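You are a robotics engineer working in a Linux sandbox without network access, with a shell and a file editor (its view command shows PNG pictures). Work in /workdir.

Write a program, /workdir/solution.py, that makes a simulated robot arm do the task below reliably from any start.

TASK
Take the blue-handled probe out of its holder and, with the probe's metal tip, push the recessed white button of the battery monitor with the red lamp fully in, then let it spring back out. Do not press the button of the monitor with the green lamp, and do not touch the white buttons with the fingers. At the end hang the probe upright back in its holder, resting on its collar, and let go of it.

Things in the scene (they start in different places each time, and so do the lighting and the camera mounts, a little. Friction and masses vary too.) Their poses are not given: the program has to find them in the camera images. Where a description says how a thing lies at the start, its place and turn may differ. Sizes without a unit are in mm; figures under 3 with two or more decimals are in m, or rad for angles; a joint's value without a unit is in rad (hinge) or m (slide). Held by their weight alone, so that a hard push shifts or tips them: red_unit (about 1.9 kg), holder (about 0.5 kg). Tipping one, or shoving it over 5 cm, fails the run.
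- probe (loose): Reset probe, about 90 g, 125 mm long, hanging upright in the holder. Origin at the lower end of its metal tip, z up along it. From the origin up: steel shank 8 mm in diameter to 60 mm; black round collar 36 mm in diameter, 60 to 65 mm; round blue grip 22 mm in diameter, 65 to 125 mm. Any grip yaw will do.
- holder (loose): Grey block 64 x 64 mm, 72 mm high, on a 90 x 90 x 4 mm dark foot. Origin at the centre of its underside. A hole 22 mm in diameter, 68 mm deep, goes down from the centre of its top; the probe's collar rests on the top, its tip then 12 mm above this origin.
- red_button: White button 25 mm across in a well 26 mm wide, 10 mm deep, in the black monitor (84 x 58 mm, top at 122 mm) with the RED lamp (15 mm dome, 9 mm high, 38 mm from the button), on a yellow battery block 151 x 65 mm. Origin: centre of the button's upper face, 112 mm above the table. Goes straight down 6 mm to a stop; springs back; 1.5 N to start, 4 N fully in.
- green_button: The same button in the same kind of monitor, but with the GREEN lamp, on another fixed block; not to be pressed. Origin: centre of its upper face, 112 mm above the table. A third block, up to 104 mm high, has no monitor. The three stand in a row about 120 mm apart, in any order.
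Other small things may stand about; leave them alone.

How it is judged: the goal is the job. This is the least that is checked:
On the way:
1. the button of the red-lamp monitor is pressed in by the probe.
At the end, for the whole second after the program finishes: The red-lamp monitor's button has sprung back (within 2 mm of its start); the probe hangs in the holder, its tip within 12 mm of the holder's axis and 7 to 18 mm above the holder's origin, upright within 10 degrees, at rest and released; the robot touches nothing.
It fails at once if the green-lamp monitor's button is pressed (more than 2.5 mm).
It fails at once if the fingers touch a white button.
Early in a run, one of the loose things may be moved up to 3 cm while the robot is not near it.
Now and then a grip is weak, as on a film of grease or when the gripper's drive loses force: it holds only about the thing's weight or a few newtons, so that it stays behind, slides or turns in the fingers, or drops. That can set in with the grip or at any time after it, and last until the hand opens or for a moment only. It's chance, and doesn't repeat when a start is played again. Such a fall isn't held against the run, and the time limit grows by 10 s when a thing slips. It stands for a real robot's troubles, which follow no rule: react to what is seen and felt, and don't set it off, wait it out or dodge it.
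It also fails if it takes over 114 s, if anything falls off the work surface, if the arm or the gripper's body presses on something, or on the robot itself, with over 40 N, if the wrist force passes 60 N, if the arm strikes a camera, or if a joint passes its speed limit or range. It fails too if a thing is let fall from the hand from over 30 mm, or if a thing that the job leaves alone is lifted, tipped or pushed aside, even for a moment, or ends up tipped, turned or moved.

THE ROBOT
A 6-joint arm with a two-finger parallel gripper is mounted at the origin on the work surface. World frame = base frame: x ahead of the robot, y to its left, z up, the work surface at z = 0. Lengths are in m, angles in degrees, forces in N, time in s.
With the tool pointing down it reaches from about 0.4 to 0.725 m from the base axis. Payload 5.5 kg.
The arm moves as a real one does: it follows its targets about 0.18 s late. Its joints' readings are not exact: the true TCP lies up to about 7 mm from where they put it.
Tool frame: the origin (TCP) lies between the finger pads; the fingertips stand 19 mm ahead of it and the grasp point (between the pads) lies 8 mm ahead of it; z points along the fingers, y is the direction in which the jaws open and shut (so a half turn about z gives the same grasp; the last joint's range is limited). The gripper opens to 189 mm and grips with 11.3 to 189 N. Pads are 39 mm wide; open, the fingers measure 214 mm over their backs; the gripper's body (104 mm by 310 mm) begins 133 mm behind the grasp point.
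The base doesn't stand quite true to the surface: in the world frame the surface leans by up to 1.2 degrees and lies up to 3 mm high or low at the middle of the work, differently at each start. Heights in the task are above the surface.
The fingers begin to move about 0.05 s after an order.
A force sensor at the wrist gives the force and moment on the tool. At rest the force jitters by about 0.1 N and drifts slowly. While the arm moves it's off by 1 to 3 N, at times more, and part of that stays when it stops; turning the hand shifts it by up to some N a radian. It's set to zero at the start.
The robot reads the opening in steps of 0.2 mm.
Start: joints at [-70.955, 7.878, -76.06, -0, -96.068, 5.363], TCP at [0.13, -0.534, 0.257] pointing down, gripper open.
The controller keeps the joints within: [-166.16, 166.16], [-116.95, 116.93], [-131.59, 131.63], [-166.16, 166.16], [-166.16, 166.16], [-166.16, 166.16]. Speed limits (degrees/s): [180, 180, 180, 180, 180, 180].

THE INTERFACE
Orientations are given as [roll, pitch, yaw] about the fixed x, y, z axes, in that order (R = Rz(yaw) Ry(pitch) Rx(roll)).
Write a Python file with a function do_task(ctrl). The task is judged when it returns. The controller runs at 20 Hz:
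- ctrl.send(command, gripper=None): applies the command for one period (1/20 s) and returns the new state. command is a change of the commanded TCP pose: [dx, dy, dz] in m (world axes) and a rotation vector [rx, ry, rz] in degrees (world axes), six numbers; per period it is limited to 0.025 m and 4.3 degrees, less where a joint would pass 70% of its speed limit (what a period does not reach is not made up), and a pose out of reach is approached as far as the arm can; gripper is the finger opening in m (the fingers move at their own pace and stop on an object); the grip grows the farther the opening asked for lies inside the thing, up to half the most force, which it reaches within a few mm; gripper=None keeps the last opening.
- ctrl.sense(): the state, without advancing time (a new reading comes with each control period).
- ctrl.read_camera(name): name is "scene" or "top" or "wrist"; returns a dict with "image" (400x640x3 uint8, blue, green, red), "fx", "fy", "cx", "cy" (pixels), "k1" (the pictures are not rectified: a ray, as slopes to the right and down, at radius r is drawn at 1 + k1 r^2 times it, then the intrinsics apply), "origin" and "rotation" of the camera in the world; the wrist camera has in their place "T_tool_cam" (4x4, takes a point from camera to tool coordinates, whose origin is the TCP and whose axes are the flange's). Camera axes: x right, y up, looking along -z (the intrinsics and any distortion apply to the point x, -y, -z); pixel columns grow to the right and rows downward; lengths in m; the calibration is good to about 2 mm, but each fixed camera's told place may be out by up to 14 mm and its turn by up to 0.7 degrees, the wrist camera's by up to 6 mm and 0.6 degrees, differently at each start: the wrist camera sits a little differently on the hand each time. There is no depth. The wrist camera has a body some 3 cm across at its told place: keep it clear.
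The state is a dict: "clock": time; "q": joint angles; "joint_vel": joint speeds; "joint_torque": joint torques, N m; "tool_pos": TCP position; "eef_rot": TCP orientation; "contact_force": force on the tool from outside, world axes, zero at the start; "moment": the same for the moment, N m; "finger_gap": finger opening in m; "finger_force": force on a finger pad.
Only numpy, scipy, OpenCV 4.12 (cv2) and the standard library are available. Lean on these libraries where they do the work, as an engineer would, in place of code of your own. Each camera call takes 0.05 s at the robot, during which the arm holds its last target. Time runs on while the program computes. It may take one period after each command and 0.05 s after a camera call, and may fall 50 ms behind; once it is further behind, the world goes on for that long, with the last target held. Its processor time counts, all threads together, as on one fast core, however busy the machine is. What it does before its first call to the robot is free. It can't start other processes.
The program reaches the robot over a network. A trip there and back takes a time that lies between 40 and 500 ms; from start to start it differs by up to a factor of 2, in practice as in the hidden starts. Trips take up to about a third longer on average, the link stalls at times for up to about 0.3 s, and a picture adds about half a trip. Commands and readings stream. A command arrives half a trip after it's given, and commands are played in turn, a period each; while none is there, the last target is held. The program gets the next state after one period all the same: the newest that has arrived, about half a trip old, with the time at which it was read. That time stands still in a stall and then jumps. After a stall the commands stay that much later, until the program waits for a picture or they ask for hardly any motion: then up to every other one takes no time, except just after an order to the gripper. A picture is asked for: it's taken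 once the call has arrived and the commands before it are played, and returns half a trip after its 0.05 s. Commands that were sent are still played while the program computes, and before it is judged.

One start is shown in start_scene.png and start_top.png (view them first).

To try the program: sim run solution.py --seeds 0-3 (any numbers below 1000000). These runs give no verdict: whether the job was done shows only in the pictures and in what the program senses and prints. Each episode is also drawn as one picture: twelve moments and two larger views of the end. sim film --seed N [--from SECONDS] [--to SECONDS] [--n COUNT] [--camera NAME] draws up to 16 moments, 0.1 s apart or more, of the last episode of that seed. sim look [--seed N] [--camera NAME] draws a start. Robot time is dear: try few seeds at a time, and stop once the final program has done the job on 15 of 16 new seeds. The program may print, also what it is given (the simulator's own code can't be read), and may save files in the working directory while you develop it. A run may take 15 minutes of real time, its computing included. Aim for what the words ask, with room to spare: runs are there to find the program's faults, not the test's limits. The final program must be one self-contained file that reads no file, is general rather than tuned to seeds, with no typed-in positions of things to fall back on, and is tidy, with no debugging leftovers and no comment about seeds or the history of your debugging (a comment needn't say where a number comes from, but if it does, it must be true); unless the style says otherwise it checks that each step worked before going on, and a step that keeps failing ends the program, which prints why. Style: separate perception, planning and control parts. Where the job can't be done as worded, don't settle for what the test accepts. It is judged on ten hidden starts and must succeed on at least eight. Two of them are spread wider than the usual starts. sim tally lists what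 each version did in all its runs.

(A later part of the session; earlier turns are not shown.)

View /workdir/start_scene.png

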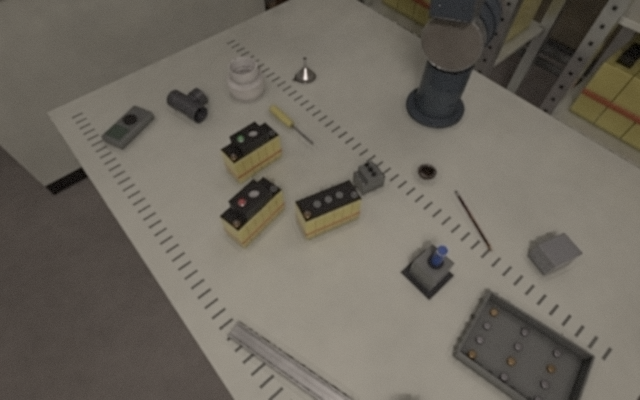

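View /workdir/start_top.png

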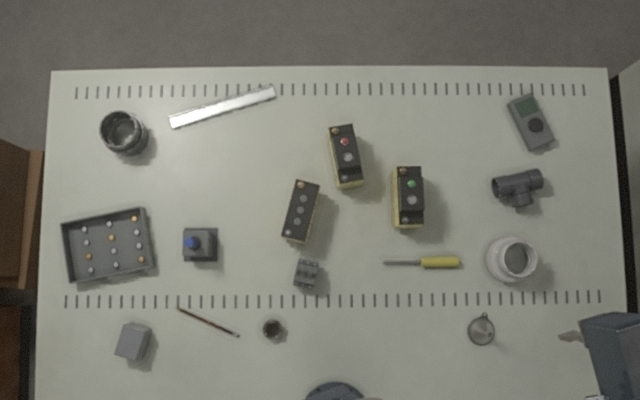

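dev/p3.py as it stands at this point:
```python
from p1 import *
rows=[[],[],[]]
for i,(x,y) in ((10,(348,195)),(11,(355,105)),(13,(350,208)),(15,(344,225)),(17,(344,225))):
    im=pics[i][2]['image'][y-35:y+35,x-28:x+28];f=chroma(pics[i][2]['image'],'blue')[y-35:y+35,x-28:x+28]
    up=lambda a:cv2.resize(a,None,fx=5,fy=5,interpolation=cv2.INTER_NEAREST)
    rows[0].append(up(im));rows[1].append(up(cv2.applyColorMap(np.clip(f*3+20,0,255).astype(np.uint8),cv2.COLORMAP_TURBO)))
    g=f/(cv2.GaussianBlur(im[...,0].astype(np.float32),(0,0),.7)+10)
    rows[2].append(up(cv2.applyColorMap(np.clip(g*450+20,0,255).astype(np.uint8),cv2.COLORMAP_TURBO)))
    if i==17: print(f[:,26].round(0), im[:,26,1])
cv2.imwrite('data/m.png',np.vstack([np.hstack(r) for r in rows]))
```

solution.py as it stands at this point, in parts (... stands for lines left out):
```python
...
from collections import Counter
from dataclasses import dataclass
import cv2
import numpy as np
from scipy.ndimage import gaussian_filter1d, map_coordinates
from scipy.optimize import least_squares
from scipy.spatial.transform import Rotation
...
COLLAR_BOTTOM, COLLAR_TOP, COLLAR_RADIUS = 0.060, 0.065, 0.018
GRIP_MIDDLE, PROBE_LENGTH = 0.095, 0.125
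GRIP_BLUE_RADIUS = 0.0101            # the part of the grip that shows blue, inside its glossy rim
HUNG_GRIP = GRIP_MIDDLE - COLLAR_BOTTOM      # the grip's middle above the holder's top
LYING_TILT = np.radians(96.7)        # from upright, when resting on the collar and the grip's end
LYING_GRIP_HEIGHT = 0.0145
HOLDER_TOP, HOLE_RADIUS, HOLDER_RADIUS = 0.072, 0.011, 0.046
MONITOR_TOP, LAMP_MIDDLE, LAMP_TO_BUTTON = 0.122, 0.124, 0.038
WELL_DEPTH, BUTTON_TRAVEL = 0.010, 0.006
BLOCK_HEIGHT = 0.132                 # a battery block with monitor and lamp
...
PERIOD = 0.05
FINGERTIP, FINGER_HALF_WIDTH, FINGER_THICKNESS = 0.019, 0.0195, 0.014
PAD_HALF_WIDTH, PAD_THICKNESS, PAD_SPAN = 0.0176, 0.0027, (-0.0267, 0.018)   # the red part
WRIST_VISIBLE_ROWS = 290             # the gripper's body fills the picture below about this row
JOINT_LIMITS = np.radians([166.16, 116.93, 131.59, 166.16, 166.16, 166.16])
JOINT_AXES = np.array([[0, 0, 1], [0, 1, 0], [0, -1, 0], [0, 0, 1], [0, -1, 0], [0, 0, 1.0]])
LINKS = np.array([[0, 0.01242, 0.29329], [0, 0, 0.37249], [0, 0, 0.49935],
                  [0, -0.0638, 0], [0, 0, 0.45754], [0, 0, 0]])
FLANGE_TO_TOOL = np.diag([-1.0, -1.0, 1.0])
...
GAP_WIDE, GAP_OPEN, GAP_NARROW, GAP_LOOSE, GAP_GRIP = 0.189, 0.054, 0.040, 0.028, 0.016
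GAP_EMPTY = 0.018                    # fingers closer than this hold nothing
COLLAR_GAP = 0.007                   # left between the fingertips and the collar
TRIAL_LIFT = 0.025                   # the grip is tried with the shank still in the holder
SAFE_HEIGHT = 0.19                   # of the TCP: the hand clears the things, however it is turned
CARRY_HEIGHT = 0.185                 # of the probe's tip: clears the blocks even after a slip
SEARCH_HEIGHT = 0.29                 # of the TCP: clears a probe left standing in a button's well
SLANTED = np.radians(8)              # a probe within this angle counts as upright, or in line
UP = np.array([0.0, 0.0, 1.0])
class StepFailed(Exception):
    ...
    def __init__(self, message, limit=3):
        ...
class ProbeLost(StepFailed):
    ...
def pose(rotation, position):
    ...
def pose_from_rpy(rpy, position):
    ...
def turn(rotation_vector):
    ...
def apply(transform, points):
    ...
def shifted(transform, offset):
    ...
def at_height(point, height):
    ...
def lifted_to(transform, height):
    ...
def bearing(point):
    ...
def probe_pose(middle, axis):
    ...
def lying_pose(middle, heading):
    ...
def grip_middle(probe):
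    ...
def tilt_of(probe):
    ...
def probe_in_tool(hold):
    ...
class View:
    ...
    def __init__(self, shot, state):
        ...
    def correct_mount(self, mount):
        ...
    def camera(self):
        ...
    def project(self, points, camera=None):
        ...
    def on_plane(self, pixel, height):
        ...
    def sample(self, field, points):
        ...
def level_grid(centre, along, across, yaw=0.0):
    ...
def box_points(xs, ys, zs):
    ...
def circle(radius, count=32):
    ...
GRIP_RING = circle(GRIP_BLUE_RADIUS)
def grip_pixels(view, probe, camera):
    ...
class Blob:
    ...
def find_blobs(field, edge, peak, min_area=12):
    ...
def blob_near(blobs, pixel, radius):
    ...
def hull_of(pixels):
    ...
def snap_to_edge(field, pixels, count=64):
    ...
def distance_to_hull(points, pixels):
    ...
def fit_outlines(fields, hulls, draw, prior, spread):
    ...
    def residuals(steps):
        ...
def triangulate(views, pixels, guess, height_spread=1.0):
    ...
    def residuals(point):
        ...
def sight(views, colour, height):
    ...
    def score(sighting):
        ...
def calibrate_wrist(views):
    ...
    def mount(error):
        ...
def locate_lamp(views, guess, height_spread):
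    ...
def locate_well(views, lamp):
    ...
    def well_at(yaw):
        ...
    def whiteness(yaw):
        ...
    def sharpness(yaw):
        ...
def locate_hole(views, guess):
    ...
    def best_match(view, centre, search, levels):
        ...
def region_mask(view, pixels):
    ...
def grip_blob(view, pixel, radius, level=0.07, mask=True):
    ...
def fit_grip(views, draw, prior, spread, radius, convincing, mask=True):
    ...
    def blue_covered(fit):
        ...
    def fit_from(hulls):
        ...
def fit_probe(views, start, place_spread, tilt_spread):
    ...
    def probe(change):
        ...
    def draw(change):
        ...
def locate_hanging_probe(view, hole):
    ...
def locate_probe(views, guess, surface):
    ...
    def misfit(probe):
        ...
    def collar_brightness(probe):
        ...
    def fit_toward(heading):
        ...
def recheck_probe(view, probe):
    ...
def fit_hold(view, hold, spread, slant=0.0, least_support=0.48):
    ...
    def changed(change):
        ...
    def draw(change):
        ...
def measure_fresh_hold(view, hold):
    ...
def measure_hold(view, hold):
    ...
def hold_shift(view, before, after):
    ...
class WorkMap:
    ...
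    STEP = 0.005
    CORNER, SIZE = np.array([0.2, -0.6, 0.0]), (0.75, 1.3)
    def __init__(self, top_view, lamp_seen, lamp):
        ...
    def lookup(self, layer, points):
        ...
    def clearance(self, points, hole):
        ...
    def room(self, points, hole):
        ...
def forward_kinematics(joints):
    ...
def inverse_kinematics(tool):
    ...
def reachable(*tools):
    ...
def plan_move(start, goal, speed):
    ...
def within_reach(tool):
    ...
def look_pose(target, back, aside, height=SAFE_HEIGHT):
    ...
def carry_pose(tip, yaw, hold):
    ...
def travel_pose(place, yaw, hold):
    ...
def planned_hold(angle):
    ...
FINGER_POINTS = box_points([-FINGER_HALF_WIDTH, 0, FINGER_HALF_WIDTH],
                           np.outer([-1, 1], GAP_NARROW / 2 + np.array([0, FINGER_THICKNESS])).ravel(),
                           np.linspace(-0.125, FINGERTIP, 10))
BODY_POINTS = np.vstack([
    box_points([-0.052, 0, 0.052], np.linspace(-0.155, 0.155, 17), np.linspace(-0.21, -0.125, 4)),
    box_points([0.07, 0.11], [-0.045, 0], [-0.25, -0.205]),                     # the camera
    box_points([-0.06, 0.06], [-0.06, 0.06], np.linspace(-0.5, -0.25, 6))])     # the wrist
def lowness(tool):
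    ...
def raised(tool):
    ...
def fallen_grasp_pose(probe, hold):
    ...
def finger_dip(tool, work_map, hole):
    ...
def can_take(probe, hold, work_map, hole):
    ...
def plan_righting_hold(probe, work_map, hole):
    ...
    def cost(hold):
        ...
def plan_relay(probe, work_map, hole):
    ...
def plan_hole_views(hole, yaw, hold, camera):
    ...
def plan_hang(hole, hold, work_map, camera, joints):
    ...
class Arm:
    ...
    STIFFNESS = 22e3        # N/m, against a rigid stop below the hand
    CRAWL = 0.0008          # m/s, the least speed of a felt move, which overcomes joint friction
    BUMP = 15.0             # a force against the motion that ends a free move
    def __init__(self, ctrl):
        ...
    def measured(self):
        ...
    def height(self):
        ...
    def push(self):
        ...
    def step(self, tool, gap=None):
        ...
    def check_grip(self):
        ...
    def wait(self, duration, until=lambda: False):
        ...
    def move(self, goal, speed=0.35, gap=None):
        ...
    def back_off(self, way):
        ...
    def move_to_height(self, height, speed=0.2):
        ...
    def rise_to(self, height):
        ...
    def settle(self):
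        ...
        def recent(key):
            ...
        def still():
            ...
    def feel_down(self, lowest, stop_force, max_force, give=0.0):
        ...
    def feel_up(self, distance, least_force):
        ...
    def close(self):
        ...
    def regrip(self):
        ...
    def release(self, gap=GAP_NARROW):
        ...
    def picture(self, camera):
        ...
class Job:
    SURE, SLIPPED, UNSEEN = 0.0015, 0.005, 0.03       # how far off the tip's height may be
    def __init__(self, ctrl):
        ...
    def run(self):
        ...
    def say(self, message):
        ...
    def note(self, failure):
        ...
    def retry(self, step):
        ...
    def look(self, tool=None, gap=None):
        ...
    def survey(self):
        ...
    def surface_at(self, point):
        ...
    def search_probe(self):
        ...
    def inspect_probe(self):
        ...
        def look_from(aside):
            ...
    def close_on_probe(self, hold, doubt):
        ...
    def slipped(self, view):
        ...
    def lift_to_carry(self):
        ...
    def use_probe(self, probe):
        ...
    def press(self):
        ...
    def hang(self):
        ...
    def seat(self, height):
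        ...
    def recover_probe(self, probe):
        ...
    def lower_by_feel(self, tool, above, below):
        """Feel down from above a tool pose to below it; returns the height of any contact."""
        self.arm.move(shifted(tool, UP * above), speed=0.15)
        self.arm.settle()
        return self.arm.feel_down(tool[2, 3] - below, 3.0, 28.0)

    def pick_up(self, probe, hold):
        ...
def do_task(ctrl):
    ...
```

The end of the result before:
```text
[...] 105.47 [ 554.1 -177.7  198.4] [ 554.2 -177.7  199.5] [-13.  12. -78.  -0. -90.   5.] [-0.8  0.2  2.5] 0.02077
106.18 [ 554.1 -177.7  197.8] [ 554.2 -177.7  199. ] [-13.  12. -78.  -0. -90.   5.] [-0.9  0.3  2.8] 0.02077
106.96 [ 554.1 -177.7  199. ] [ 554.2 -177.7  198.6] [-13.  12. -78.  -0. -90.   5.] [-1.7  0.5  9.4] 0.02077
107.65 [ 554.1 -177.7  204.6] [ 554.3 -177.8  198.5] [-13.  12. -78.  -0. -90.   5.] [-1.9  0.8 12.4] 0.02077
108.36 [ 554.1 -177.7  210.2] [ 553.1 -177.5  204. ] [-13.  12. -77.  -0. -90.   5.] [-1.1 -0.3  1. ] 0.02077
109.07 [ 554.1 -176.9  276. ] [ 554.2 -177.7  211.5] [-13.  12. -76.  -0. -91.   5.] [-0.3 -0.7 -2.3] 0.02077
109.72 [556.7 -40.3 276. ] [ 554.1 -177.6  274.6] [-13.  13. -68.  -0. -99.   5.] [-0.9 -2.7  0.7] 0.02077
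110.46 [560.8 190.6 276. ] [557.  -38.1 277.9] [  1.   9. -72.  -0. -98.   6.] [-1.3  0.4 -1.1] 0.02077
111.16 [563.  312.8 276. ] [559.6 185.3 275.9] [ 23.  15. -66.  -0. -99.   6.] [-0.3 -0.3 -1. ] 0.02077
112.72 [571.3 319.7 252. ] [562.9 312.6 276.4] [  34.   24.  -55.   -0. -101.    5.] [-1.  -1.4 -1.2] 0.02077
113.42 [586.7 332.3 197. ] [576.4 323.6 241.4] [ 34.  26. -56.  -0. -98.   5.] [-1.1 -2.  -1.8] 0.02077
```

```bash
cd /workdir && sed -i 's/tool\[2, 3\] - below, 3.0, 28.0)/tool[2, 3] - below, 3.0, 44.0)/' solution.py && grep -n "below, 3.0" solution.py && cp solution.py dev/v4.py && sim run solution.py --seeds 100-103
```

```text
1253:        return self.arm.feel_down(tool[2, 3] - below, 3.0, 44.0)
seed 100: ran (51.0 s, 0.39 s of it while the program computed)
  peaks (forces smoothed over 0.04 s; joint_speed as a share of its limit): {'wrist_N': 15.93, 'joint_speed': 0.24}
  printed:
    [  7.3 s] red button's well at [0.6074 0.051  0.1249]
    [ 11.7 s] probe's grip at [0.3851 0.3515 0.1111], 0 degrees from upright
    [ 14.9 s] holding the probe, 1 degrees to the fingers
    [ 34.4 s] pressed: first touch 9.6 mm down the well, stop 6.1 mm further, rebound felt for 5.6 mm
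    [ 46.7 s] let go of the probe in the holder, its collar felt to rest
    [ 49.5 s] done: the button was pressed and the probe hangs in its holder
seed 101: ran (48.79 s, 0.46 s of it while the program computed)
  peaks (forces smoothed over 0.04 s; joint_speed as a share of its limit): {'wrist_N': 15.02, 'joint_speed': 0.22}
  printed:
    [  8.0 s] red button's well at [0.6652 0.0118 0.127 ]
    [ 12.4 s] probe's grip at [0.4248 0.3067 0.1068], 1 degrees from upright
    [ 15.8 s] holding the probe, 0 degrees to the fingers
    [ 31.6 s] pressed: first touch 7.8 mm down the well, stop 6.2 mm further, rebound felt for 5.4 mm
    [ 44.5 s] let go of the probe in the holder, its collar felt to rest
    [ 47.3 s] done: the button was pressed and the probe hangs in its holder
seed 102: ran (44.08 s, 0.42 s of it while the program computed)
  peaks (forces smoothed over 0.04 s; joint_speed as a share of its limit): {'wrist_N': 13.6, 'joint_speed': 0.25}
  printed:
    [  5.7 s] red button's well at [ 0.5421 -0.1664  0.1212]
    [  9.9 s] probe's grip at [0.3918 0.2511 0.1116], 1 degrees from upright
    [ 13.0 s] holding the probe, 0 degrees to the fingers
    [ 29.0 s] pressed: first touch 8.5 mm down the well, stop 6.0 mm further, rebound felt for 5.4 mm
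    [ 40.2 s] let go of the probe in the holder, its collar felt to rest
    [ 42.6 s] done: the button was pressed and the probe hangs in its holder
seed 103: ran (42.33 s, 0.26 s of it while the program computed)
  peaks (forces smoothed over 0.04 s; joint_speed as a share of its limit): {'wrist_N': 13.87, 'joint_speed': 0.29}
  printed:
    [  6.9 s] red button's well at [ 0.715  -0.0334  0.1263]
    [ 10.7 s] probe's grip at [0.4814 0.1517 0.1067], 1 degrees from upright
    [ 13.7 s] holding the probe, 0 degrees to the fingers
    [ 27.2 s] pressed: first touch 12.0 mm down the well, stop 6.1 mm further, rebound felt for 5.5 mm
    [ 38.3 s] let go of the probe in the holder, its collar felt to rest
    [ 40.9 s] done: the button was pressed and the probe hangs in its holder
seed 100 drawn, picture: /workdir/pics/film_33_100.png
seed 101 drawn, picture: /workdir/pics/film_33_101.png
seed 102 drawn, picture: /workdir/pics/film_33_102.png
seed 103 drawn, picture: /workdir/pics/film_33_103.png
4 run
```

View /workdir/pics/film_33_100.png

```bash
cd /workdir && sim run solution.py --seeds 104-107
```

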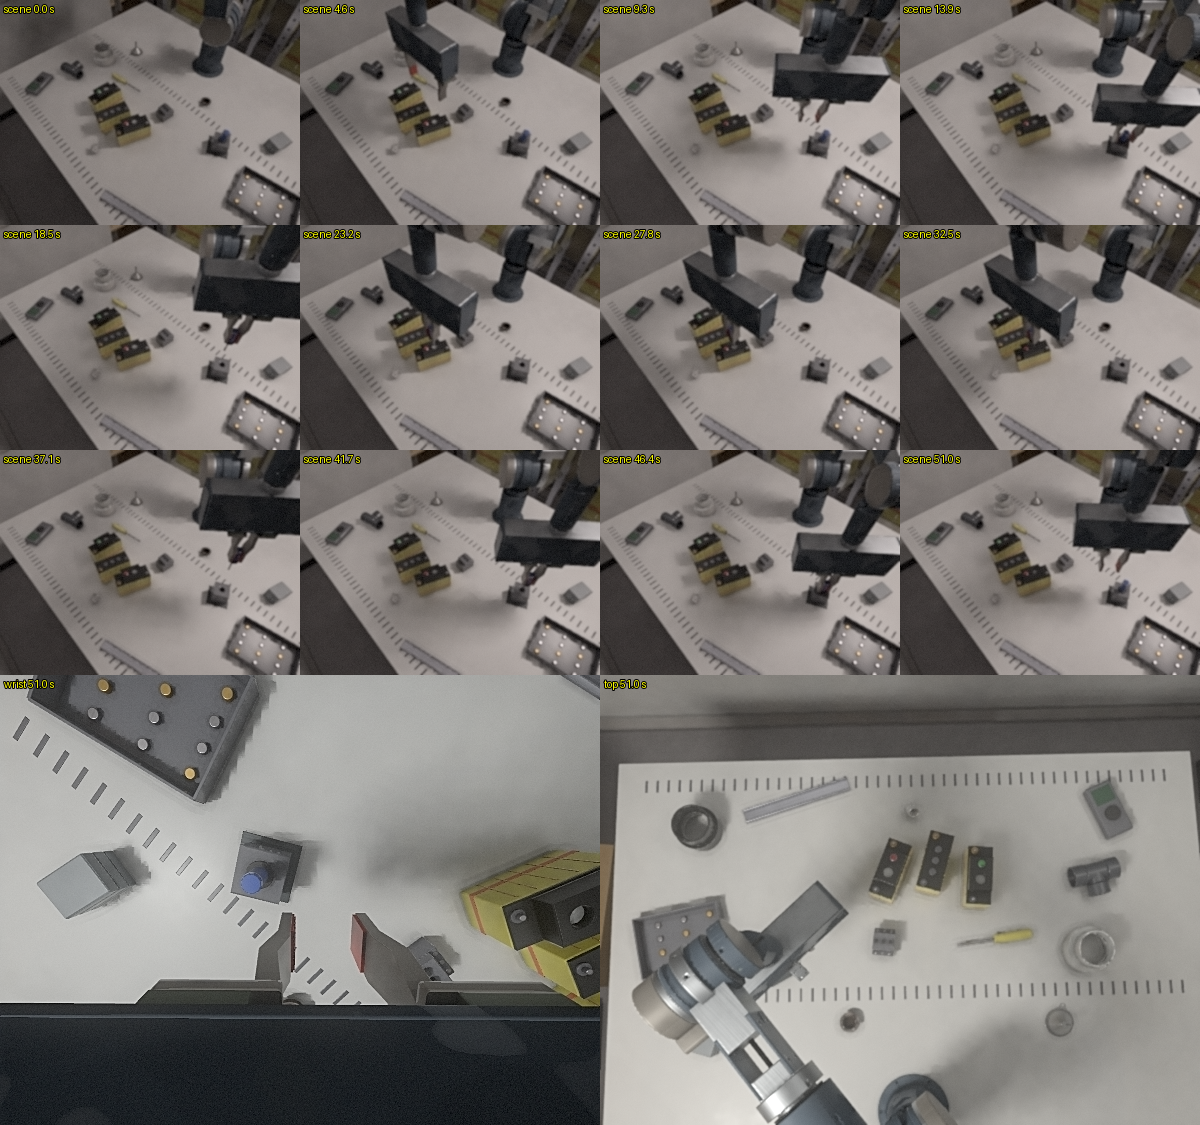

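```text
seed 104: ran (58.42 s, 0.32 s of it while the program computed)
  peaks (forces smoothed over 0.04 s; joint_speed as a share of its limit): {'wrist_N': 19.35, 'joint_speed': 0.24}
  printed:
    [  5.2 s] red button's well at [ 0.5184 -0.2993  0.1235]
    [  9.9 s] probe's grip at [0.4511 0.265  0.1137], 0 degrees from upright
    [ 13.0 s] holding the probe, 0 degrees to the fingers
    [ 31.2 s] the probe is sliding in the fingers; pushing on until they meet its collar
    [ 39.1 s] pressed: first touch 10.1 mm down the well, stop 13.0 mm further, rebound felt for 5.7 mm
    [ 43.2 s] the probe has moved 7 mm and 0 degrees in the fingers
    [ 54.3 s] let go of the probe in the holder, its collar felt to rest
    [ 57.0 s] done: the button was pressed and the probe hangs in its holder
seed 105: ran (42.49 s, 0.4 s of it while the program computed)
  peaks (forces smoothed over 0.04 s; joint_speed as a share of its limit): {'wrist_N': 13.89, 'joint_speed': 0.21}
  printed:
    [  6.2 s] red button's well at [ 0.6217 -0.1473  0.1292]
    [ 10.4 s] probe's grip at [0.4978 0.2732 0.1132], 0 degrees from upright
    [ 13.4 s] holding the probe, 0 degrees to the fingers
    [ 27.4 s] pressed: first touch 11.6 mm down the well, stop 5.5 mm further, rebound felt for 4.2 mm
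    [ 38.6 s] let go of the probe in the holder, its collar felt to rest
    [ 41.0 s] done: the button was pressed and the probe hangs in its holder
seed 106: ran (41.93 s, 0.4 s of it while the program computed)
  peaks (forces smoothed over 0.04 s; joint_speed as a share of its limit): {'wrist_N': 11.13, 'joint_speed': 0.22}
  printed:
    [  6.6 s] red button's well at [ 0.6727 -0.0234  0.1307]
    [ 10.3 s] probe's grip at [0.5409 0.329  0.1158], 1 degrees from upright
    [ 13.4 s] holding the probe, 0 degrees to the fingers
    [ 26.8 s] pressed: first touch 12.6 mm down the well, stop 5.6 mm further, rebound felt for 5.6 mm
    [ 38.0 s] let go of the probe in the holder, its collar felt to rest
    [ 40.4 s] done: the button was pressed and the probe hangs in its holder
seed 107: ran (51.61 s, 0.42 s of it while the program computed)
  peaks (forces smoothed over 0.04 s; joint_speed as a share of its limit): {'wrist_N': 13.7, 'joint_speed': 0.25}
  printed:
    [  7.2 s] red button's well at [ 0.4924 -0.0408  0.1261]
    [ 11.9 s] probe's grip at [0.4665 0.4008 0.11  ], 0 degrees from upright
    [ 15.4 s] holding the probe, 1 degrees to the fingers
    [ 33.9 s] pressed: first touch 8.6 mm down the well, stop 5.9 mm further, rebound felt for 5.6 mm
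    [ 47.3 s] let go of the probe in the holder, its collar felt to rest
    [ 50.0 s] done: the button was pressed and the probe hangs in its holder
seed 104 drawn, picture: /workdir/pics/film_37_104.png
seed 105 drawn, picture: /workdir/pics/film_37_105.png
seed 106 drawn, picture: /workdir/pics/film_37_106.png
seed 107 drawn, picture: /workdir/pics/film_37_107.png
4 run
```

```bash
cd /workdir && sim run solution.py --seeds 108-111
```

View /workdir/pics/film_37_104.png

```text
seed 108: ran (46.74 s, 0.29 s of it while the program computed)
  peaks (forces smoothed over 0.04 s; joint_speed as a share of its limit): {'wrist_N': 16.98, 'joint_speed': 0.26}
  printed:
    [  7.3 s] red button's well at [0.6884 0.0139 0.1317]
    [ 11.7 s] probe's grip at [0.3778 0.2766 0.1116], 1 degrees from upright
    [ 14.9 s] holding the probe, 0 degrees to the fingers
    [ 29.9 s] pressed: first touch 11.4 mm down the well, stop 6.1 mm further, rebound felt for 5.8 mm
    [ 42.5 s] let go of the probe in the holder, its collar felt to rest
    [ 45.2 s] done: the button was pressed and the probe hangs in its holder
seed 109: ran (46.93 s, 0.29 s of it while the program computed)
  peaks (forces smoothed over 0.04 s; joint_speed as a share of its limit): {'wrist_N': 14.49, 'joint_speed': 0.24}
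  printed:
    [  6.4 s] red button's well at [ 0.5422 -0.0631  0.1308]
    [ 10.2 s] probe's grip at [0.5244 0.1914 0.1101], 2 degrees from upright
    [ 13.4 s] holding the probe, 0 degrees to the fingers
    [ 31.9 s] pressed: first touch 10.0 mm down the well, stop 6.2 mm further, rebound felt for 5.3 mm
    [ 42.8 s] let go of the probe in the holder, its collar felt to rest
    [ 45.4 s] done: the button was pressed and the probe hangs in its holder
seed 110: ran (40.53 s, 0.22 s of it while the program computed)
  peaks (forces smoothed over 0.04 s; joint_speed as a share of its limit): {'wrist_N': 14.18, 'joint_speed': 0.26}
  printed:
    [  6.8 s] red button's well at [0.6158 0.1403 0.1302]
    [ 10.1 s] probe's grip at [0.4663 0.2385 0.1098], 2 degrees from upright
    [ 13.0 s] holding the probe, 1 degrees to the fingers
    [ 26.6 s] pressed: first touch 12.3 mm down the well, stop 6.2 mm further, rebound felt for 5.3 mm
    [ 36.7 s] let go of the probe in the holder, its collar felt to rest
    [ 39.1 s] done: the button was pressed and the probe hangs in its holder
seed 111: ran (45.53 s, 0.23 s of it while the program computed)
  peaks (forces smoothed over 0.04 s; joint_speed as a share of its limit): {'wrist_N': 12.14, 'joint_speed': 0.26}
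  printed:
    [  7.5 s] red button's well at [0.5687 0.1055 0.1274]
    [ 11.4 s] probe's grip at [0.4041 0.2107 0.1121], 1 degrees from upright
    [ 14.5 s] holding the probe, 1 degrees to the fingers
    [ 29.8 s] pressed: first touch 9.4 mm down the well, stop 6.0 mm further, rebound felt for 5.7 mm
    [ 41.4 s] let go of the probe in the holder, its collar felt to rest
    [ 44.0 s] done: the button was pressed and the probe hangs in its holder
seed 108 drawn, picture: /workdir/pics/film_41_108.png
seed 109 drawn, picture: /workdir/pics/film_41_109.png
seed 110 drawn, picture: /workdir/pics/film_41_110.png
seed 111 drawn, picture: /workdir/pics/film_41_111.png
4 run
```

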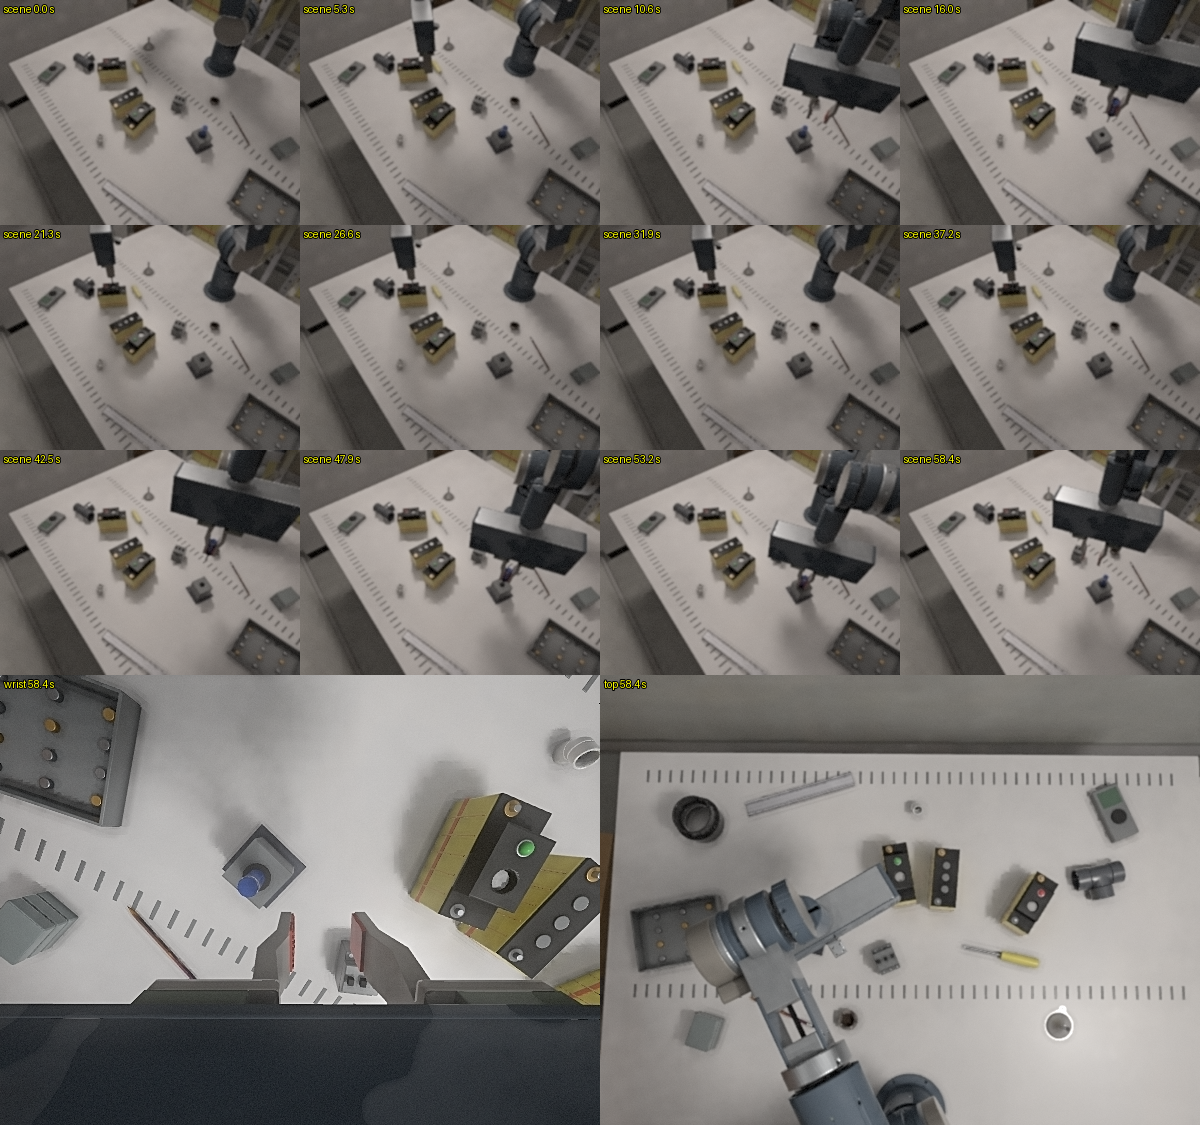

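```bash
cd /workdir && sim run solution.py --seeds 112-115; sim tally | tail -8
```

```text
seed 112: ran (49.83 s, 0.39 s of it while the program computed)
  peaks (forces smoothed over 0.04 s; joint_speed as a share of its limit): {'wrist_N': 13.74, 'joint_speed': 0.23}
  printed:
    [  6.7 s] red button's well at [ 0.6542 -0.2256  0.1288]
    [ 11.9 s] probe's grip at [0.3521 0.3606 0.1027], 1 degrees from upright
    [ 15.3 s] holding the probe, 0 degrees to the fingers
    [ 31.8 s] pressed: first touch 11.5 mm down the well, stop 6.1 mm further, rebound felt for 5.0 mm
    [ 45.6 s] let go of the probe in the holder, its collar felt to rest
    [ 48.3 s] done: the button was pressed and the probe hangs in its holder
seed 113: ran (66.53 s, 0.42 s of it while the program computed)
  peaks (forces smoothed over 0.04 s; joint_speed as a share of its limit): {'wrist_N': 18.68, 'joint_speed': 0.24}
  printed:
    [  6.6 s] red button's well at [ 0.4996 -0.1121  0.1261]
    [ 11.3 s] probe's grip at [0.5688 0.3476 0.1145], 1 degrees from upright
    [ 14.5 s] holding the probe, 0 degrees to the fingers
    [ 31.1 s] the probe is sliding in the fingers; pushing on until they meet its collar
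    [ 36.1 s] pressed: first touch 9.6 mm down the well, stop 11.4 mm further, rebound felt for 4.8 mm
    [ 39.7 s] the probe has moved 5 mm and 0 degrees in the fingers
    [ 62.4 s] let go of the probe in the holder, its collar felt to rest
    [ 65.0 s] done: the button was pressed and the probe hangs in its holder
seed 114: ran (51.41 s, 0.36 s of it while the program computed)
  peaks (forces smoothed over 0.04 s; joint_speed as a share of its limit): {'wrist_N': 13.01, 'joint_speed': 0.27}
  printed:
    [  6.2 s] red button's well at [ 0.4789 -0.1964  0.1264]
    [ 11.2 s] probe's grip at [0.3567 0.3775 0.1035], 2 degrees from upright
    [ 14.4 s] holding the probe, 0 degrees to the fingers
    [ 34.1 s] pressed: first touch 8.9 mm down the well, stop 6.1 mm further, rebound felt for 5.2 mm
    [ 47.2 s] let go of the probe in the holder, its collar felt to rest
    [ 49.9 s] done: the button was pressed and the probe hangs in its holder
seed 115: ran (53.53 s, 0.28 s of it while the program computed)
  peaks (forces smoothed over 0.04 s; joint_speed as a share of its limit): {'wrist_N': 24.28, 'joint_speed': 0.23}
  printed:
    [  6.2 s] red button's well at [ 0.5725 -0.1738  0.128 ]
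    [ 10.7 s] probe's grip at [0.4246 0.2993 0.1087], 1 degrees from upright
    [ 13.9 s] holding the probe, 1 degrees to the fingers
    [ 29.5 s] the probe is sliding in the fingers; pushing on until they meet its collar
    [ 34.3 s] pressed: first touch 12.5 mm down the well, stop 12.1 mm further, rebound felt for 4.7 mm
    [ 38.0 s] the probe has moved 7 mm and -0 degrees in the fingers
    [ 49.4 s] let go of the probe in the holder, its collar felt to rest
    [ 52.1 s] done: the button was pressed and the probe hangs in its holder
seed 112 drawn, picture: /workdir/pics/film_45_112.png
seed 113 drawn, picture: /workdir/pics/film_45_113.png
seed 114 drawn, picture: /workdir/pics/film_45_114.png
seed 115 drawn, picture: /workdir/pics/film_45_115.png
4 run
version 5, dev/rec.py: 4 runs, on seeds 2-5; peak wrist force 15 N, highest fall 0 mm, largest shift of a thing to be left alone 0 mm
version 6, dev/fA.py: 10 runs, on seeds 3,5,12-13,16-17; peak wrist force 63 N, highest fall 157 mm, largest shift of a thing to be left alone 2 mm
version 7, dev/fC.py: 1 runs, on seeds 6; peak wrist force 12 N, highest fall 0 mm, largest shift of a thing to be left alone 0 mm
version 8, dev/fD.py: 1 runs, on seeds 7; peak wrist force 18 N, highest fall 0 mm, largest shift of a thing to be left alone 0 mm
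version 9, dev/fB.py: 4 runs, on seeds 8-10; peak wrist force 18 N, highest fall 9 mm, largest shift of a thing to be left alone 0 mm
version 10, dev/fE.py: 1 runs, on seeds 11; peak wrist force 45 N, highest fall 283 mm, largest shift of a thing to be left alone 0 mm
version 11, dev/fF.py: 2 runs, on seeds 14-15; peak wrist force 24 N, highest fall 0 mm, largest shift of a thing to be left alone 0 mm
version 12, solution.py as it stands: 16 runs, on seeds 100-115; peak wrist force 24 N, highest fall 0 mm, largest shift of a thing to be left alone 0 mm
```

```bash
cd /workdir && python3 - <<'E'
import cv2,glob,numpy as np
ims=[]
for s in range(100,116):
    im=cv2.imread(glob.glob(f'pics/film_*_{s}.png')[0])[675:1125,0:600][90:290,140:380]
    im=cv2.resize(im,None,fx=1.4,fy=1.4);cv2.putText(im,str(s),(5,22),0,.7,(0,0,255),2);ims.append(im)
cv2.imwrite('data/m.png',np.vstack([np.hstack(ims[i:i+4]) for i in range(0,16,4)]))
E
sim film --seed 113 --from 40 --to 63 --n 16 --camera wrist
```

View /workdir/data/m.png

```text
picture: /workdir/pics/part_3_113.png
```

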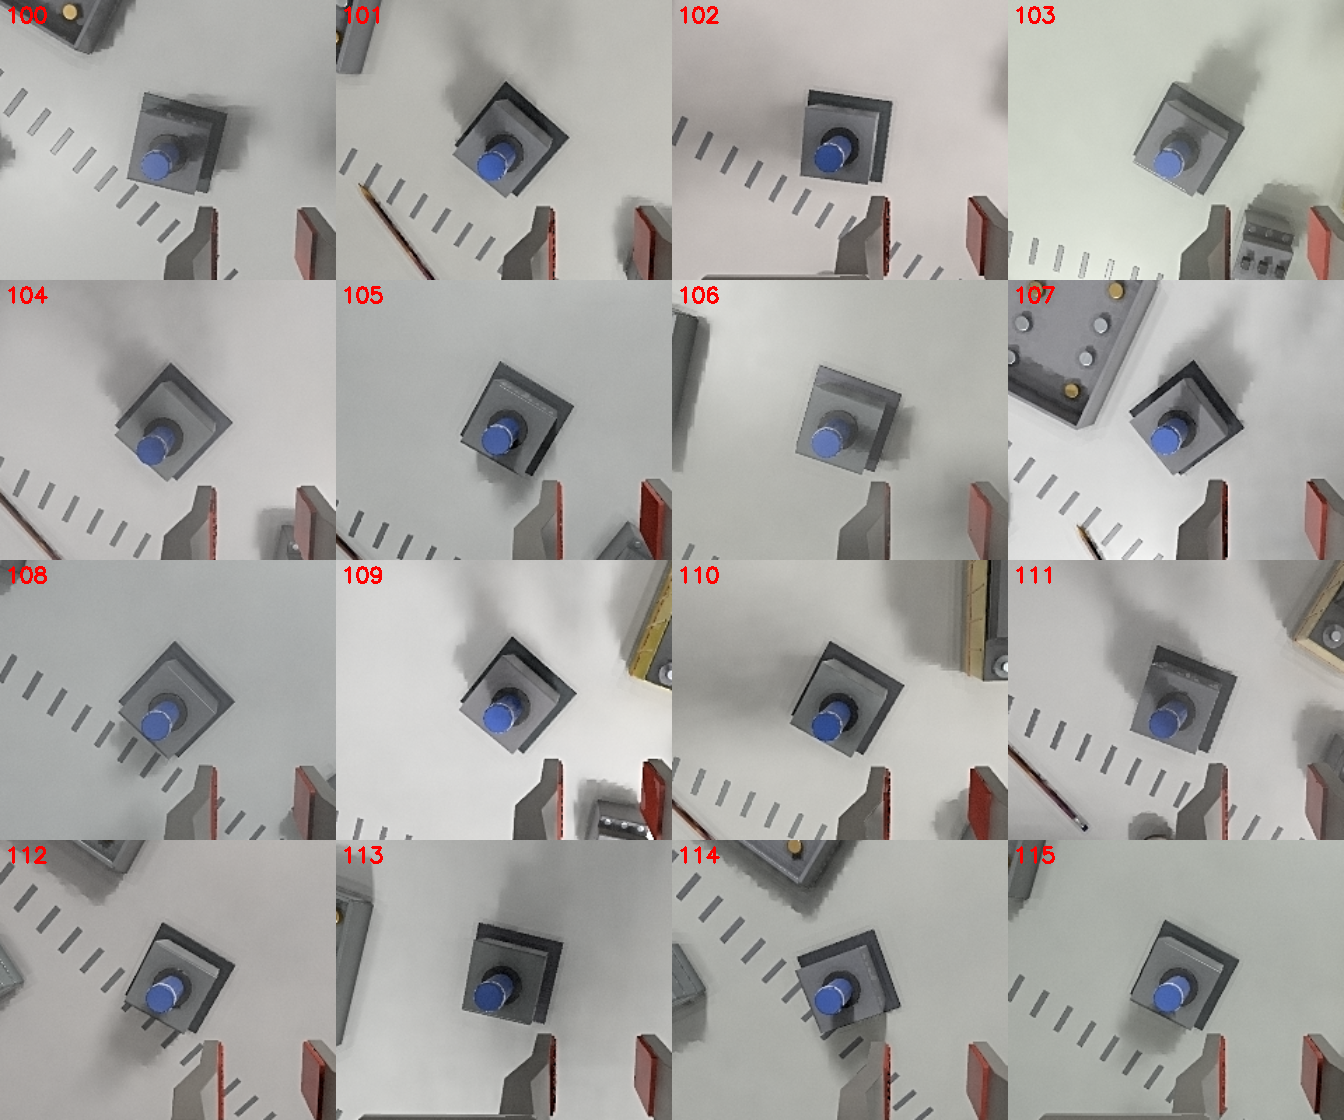

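View /workdir/pics/part_3_113.png

```bash
cd /workdir && cmp solution.py dev/v4.py && grep -n -i "seed\|debug\|open(\|pickle\|todo" solution.py; grep -n "^import\|^from" solution.py; wc -l solution.py
```

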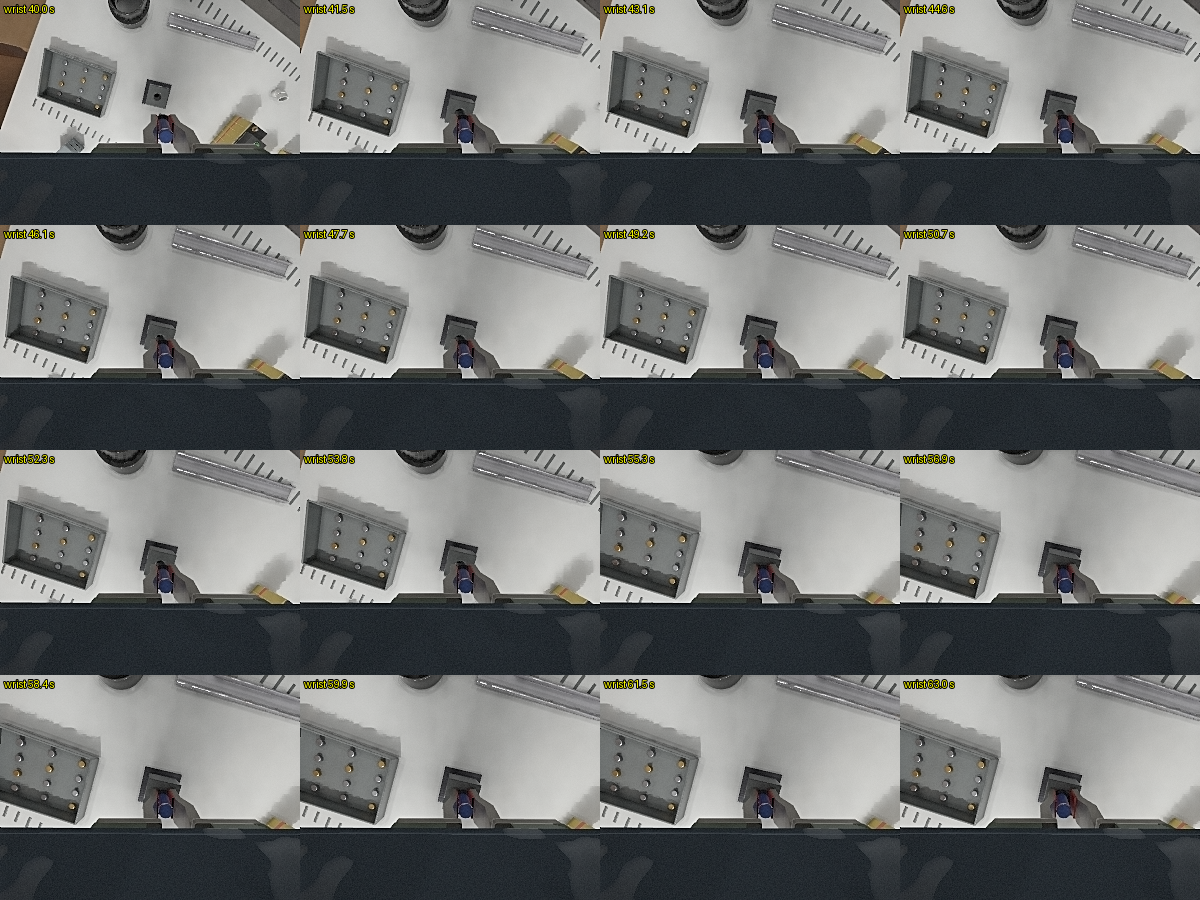

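```text
7:from collections import Counter
8:from dataclasses import dataclass
10:import cv2
11:import numpy as np
12:from scipy.ndimage import gaussian_filter1d, map_coordinates
13:from scipy.optimize import least_squares
14:from scipy.spatial.transform import Rotation
1287 solution.py
```

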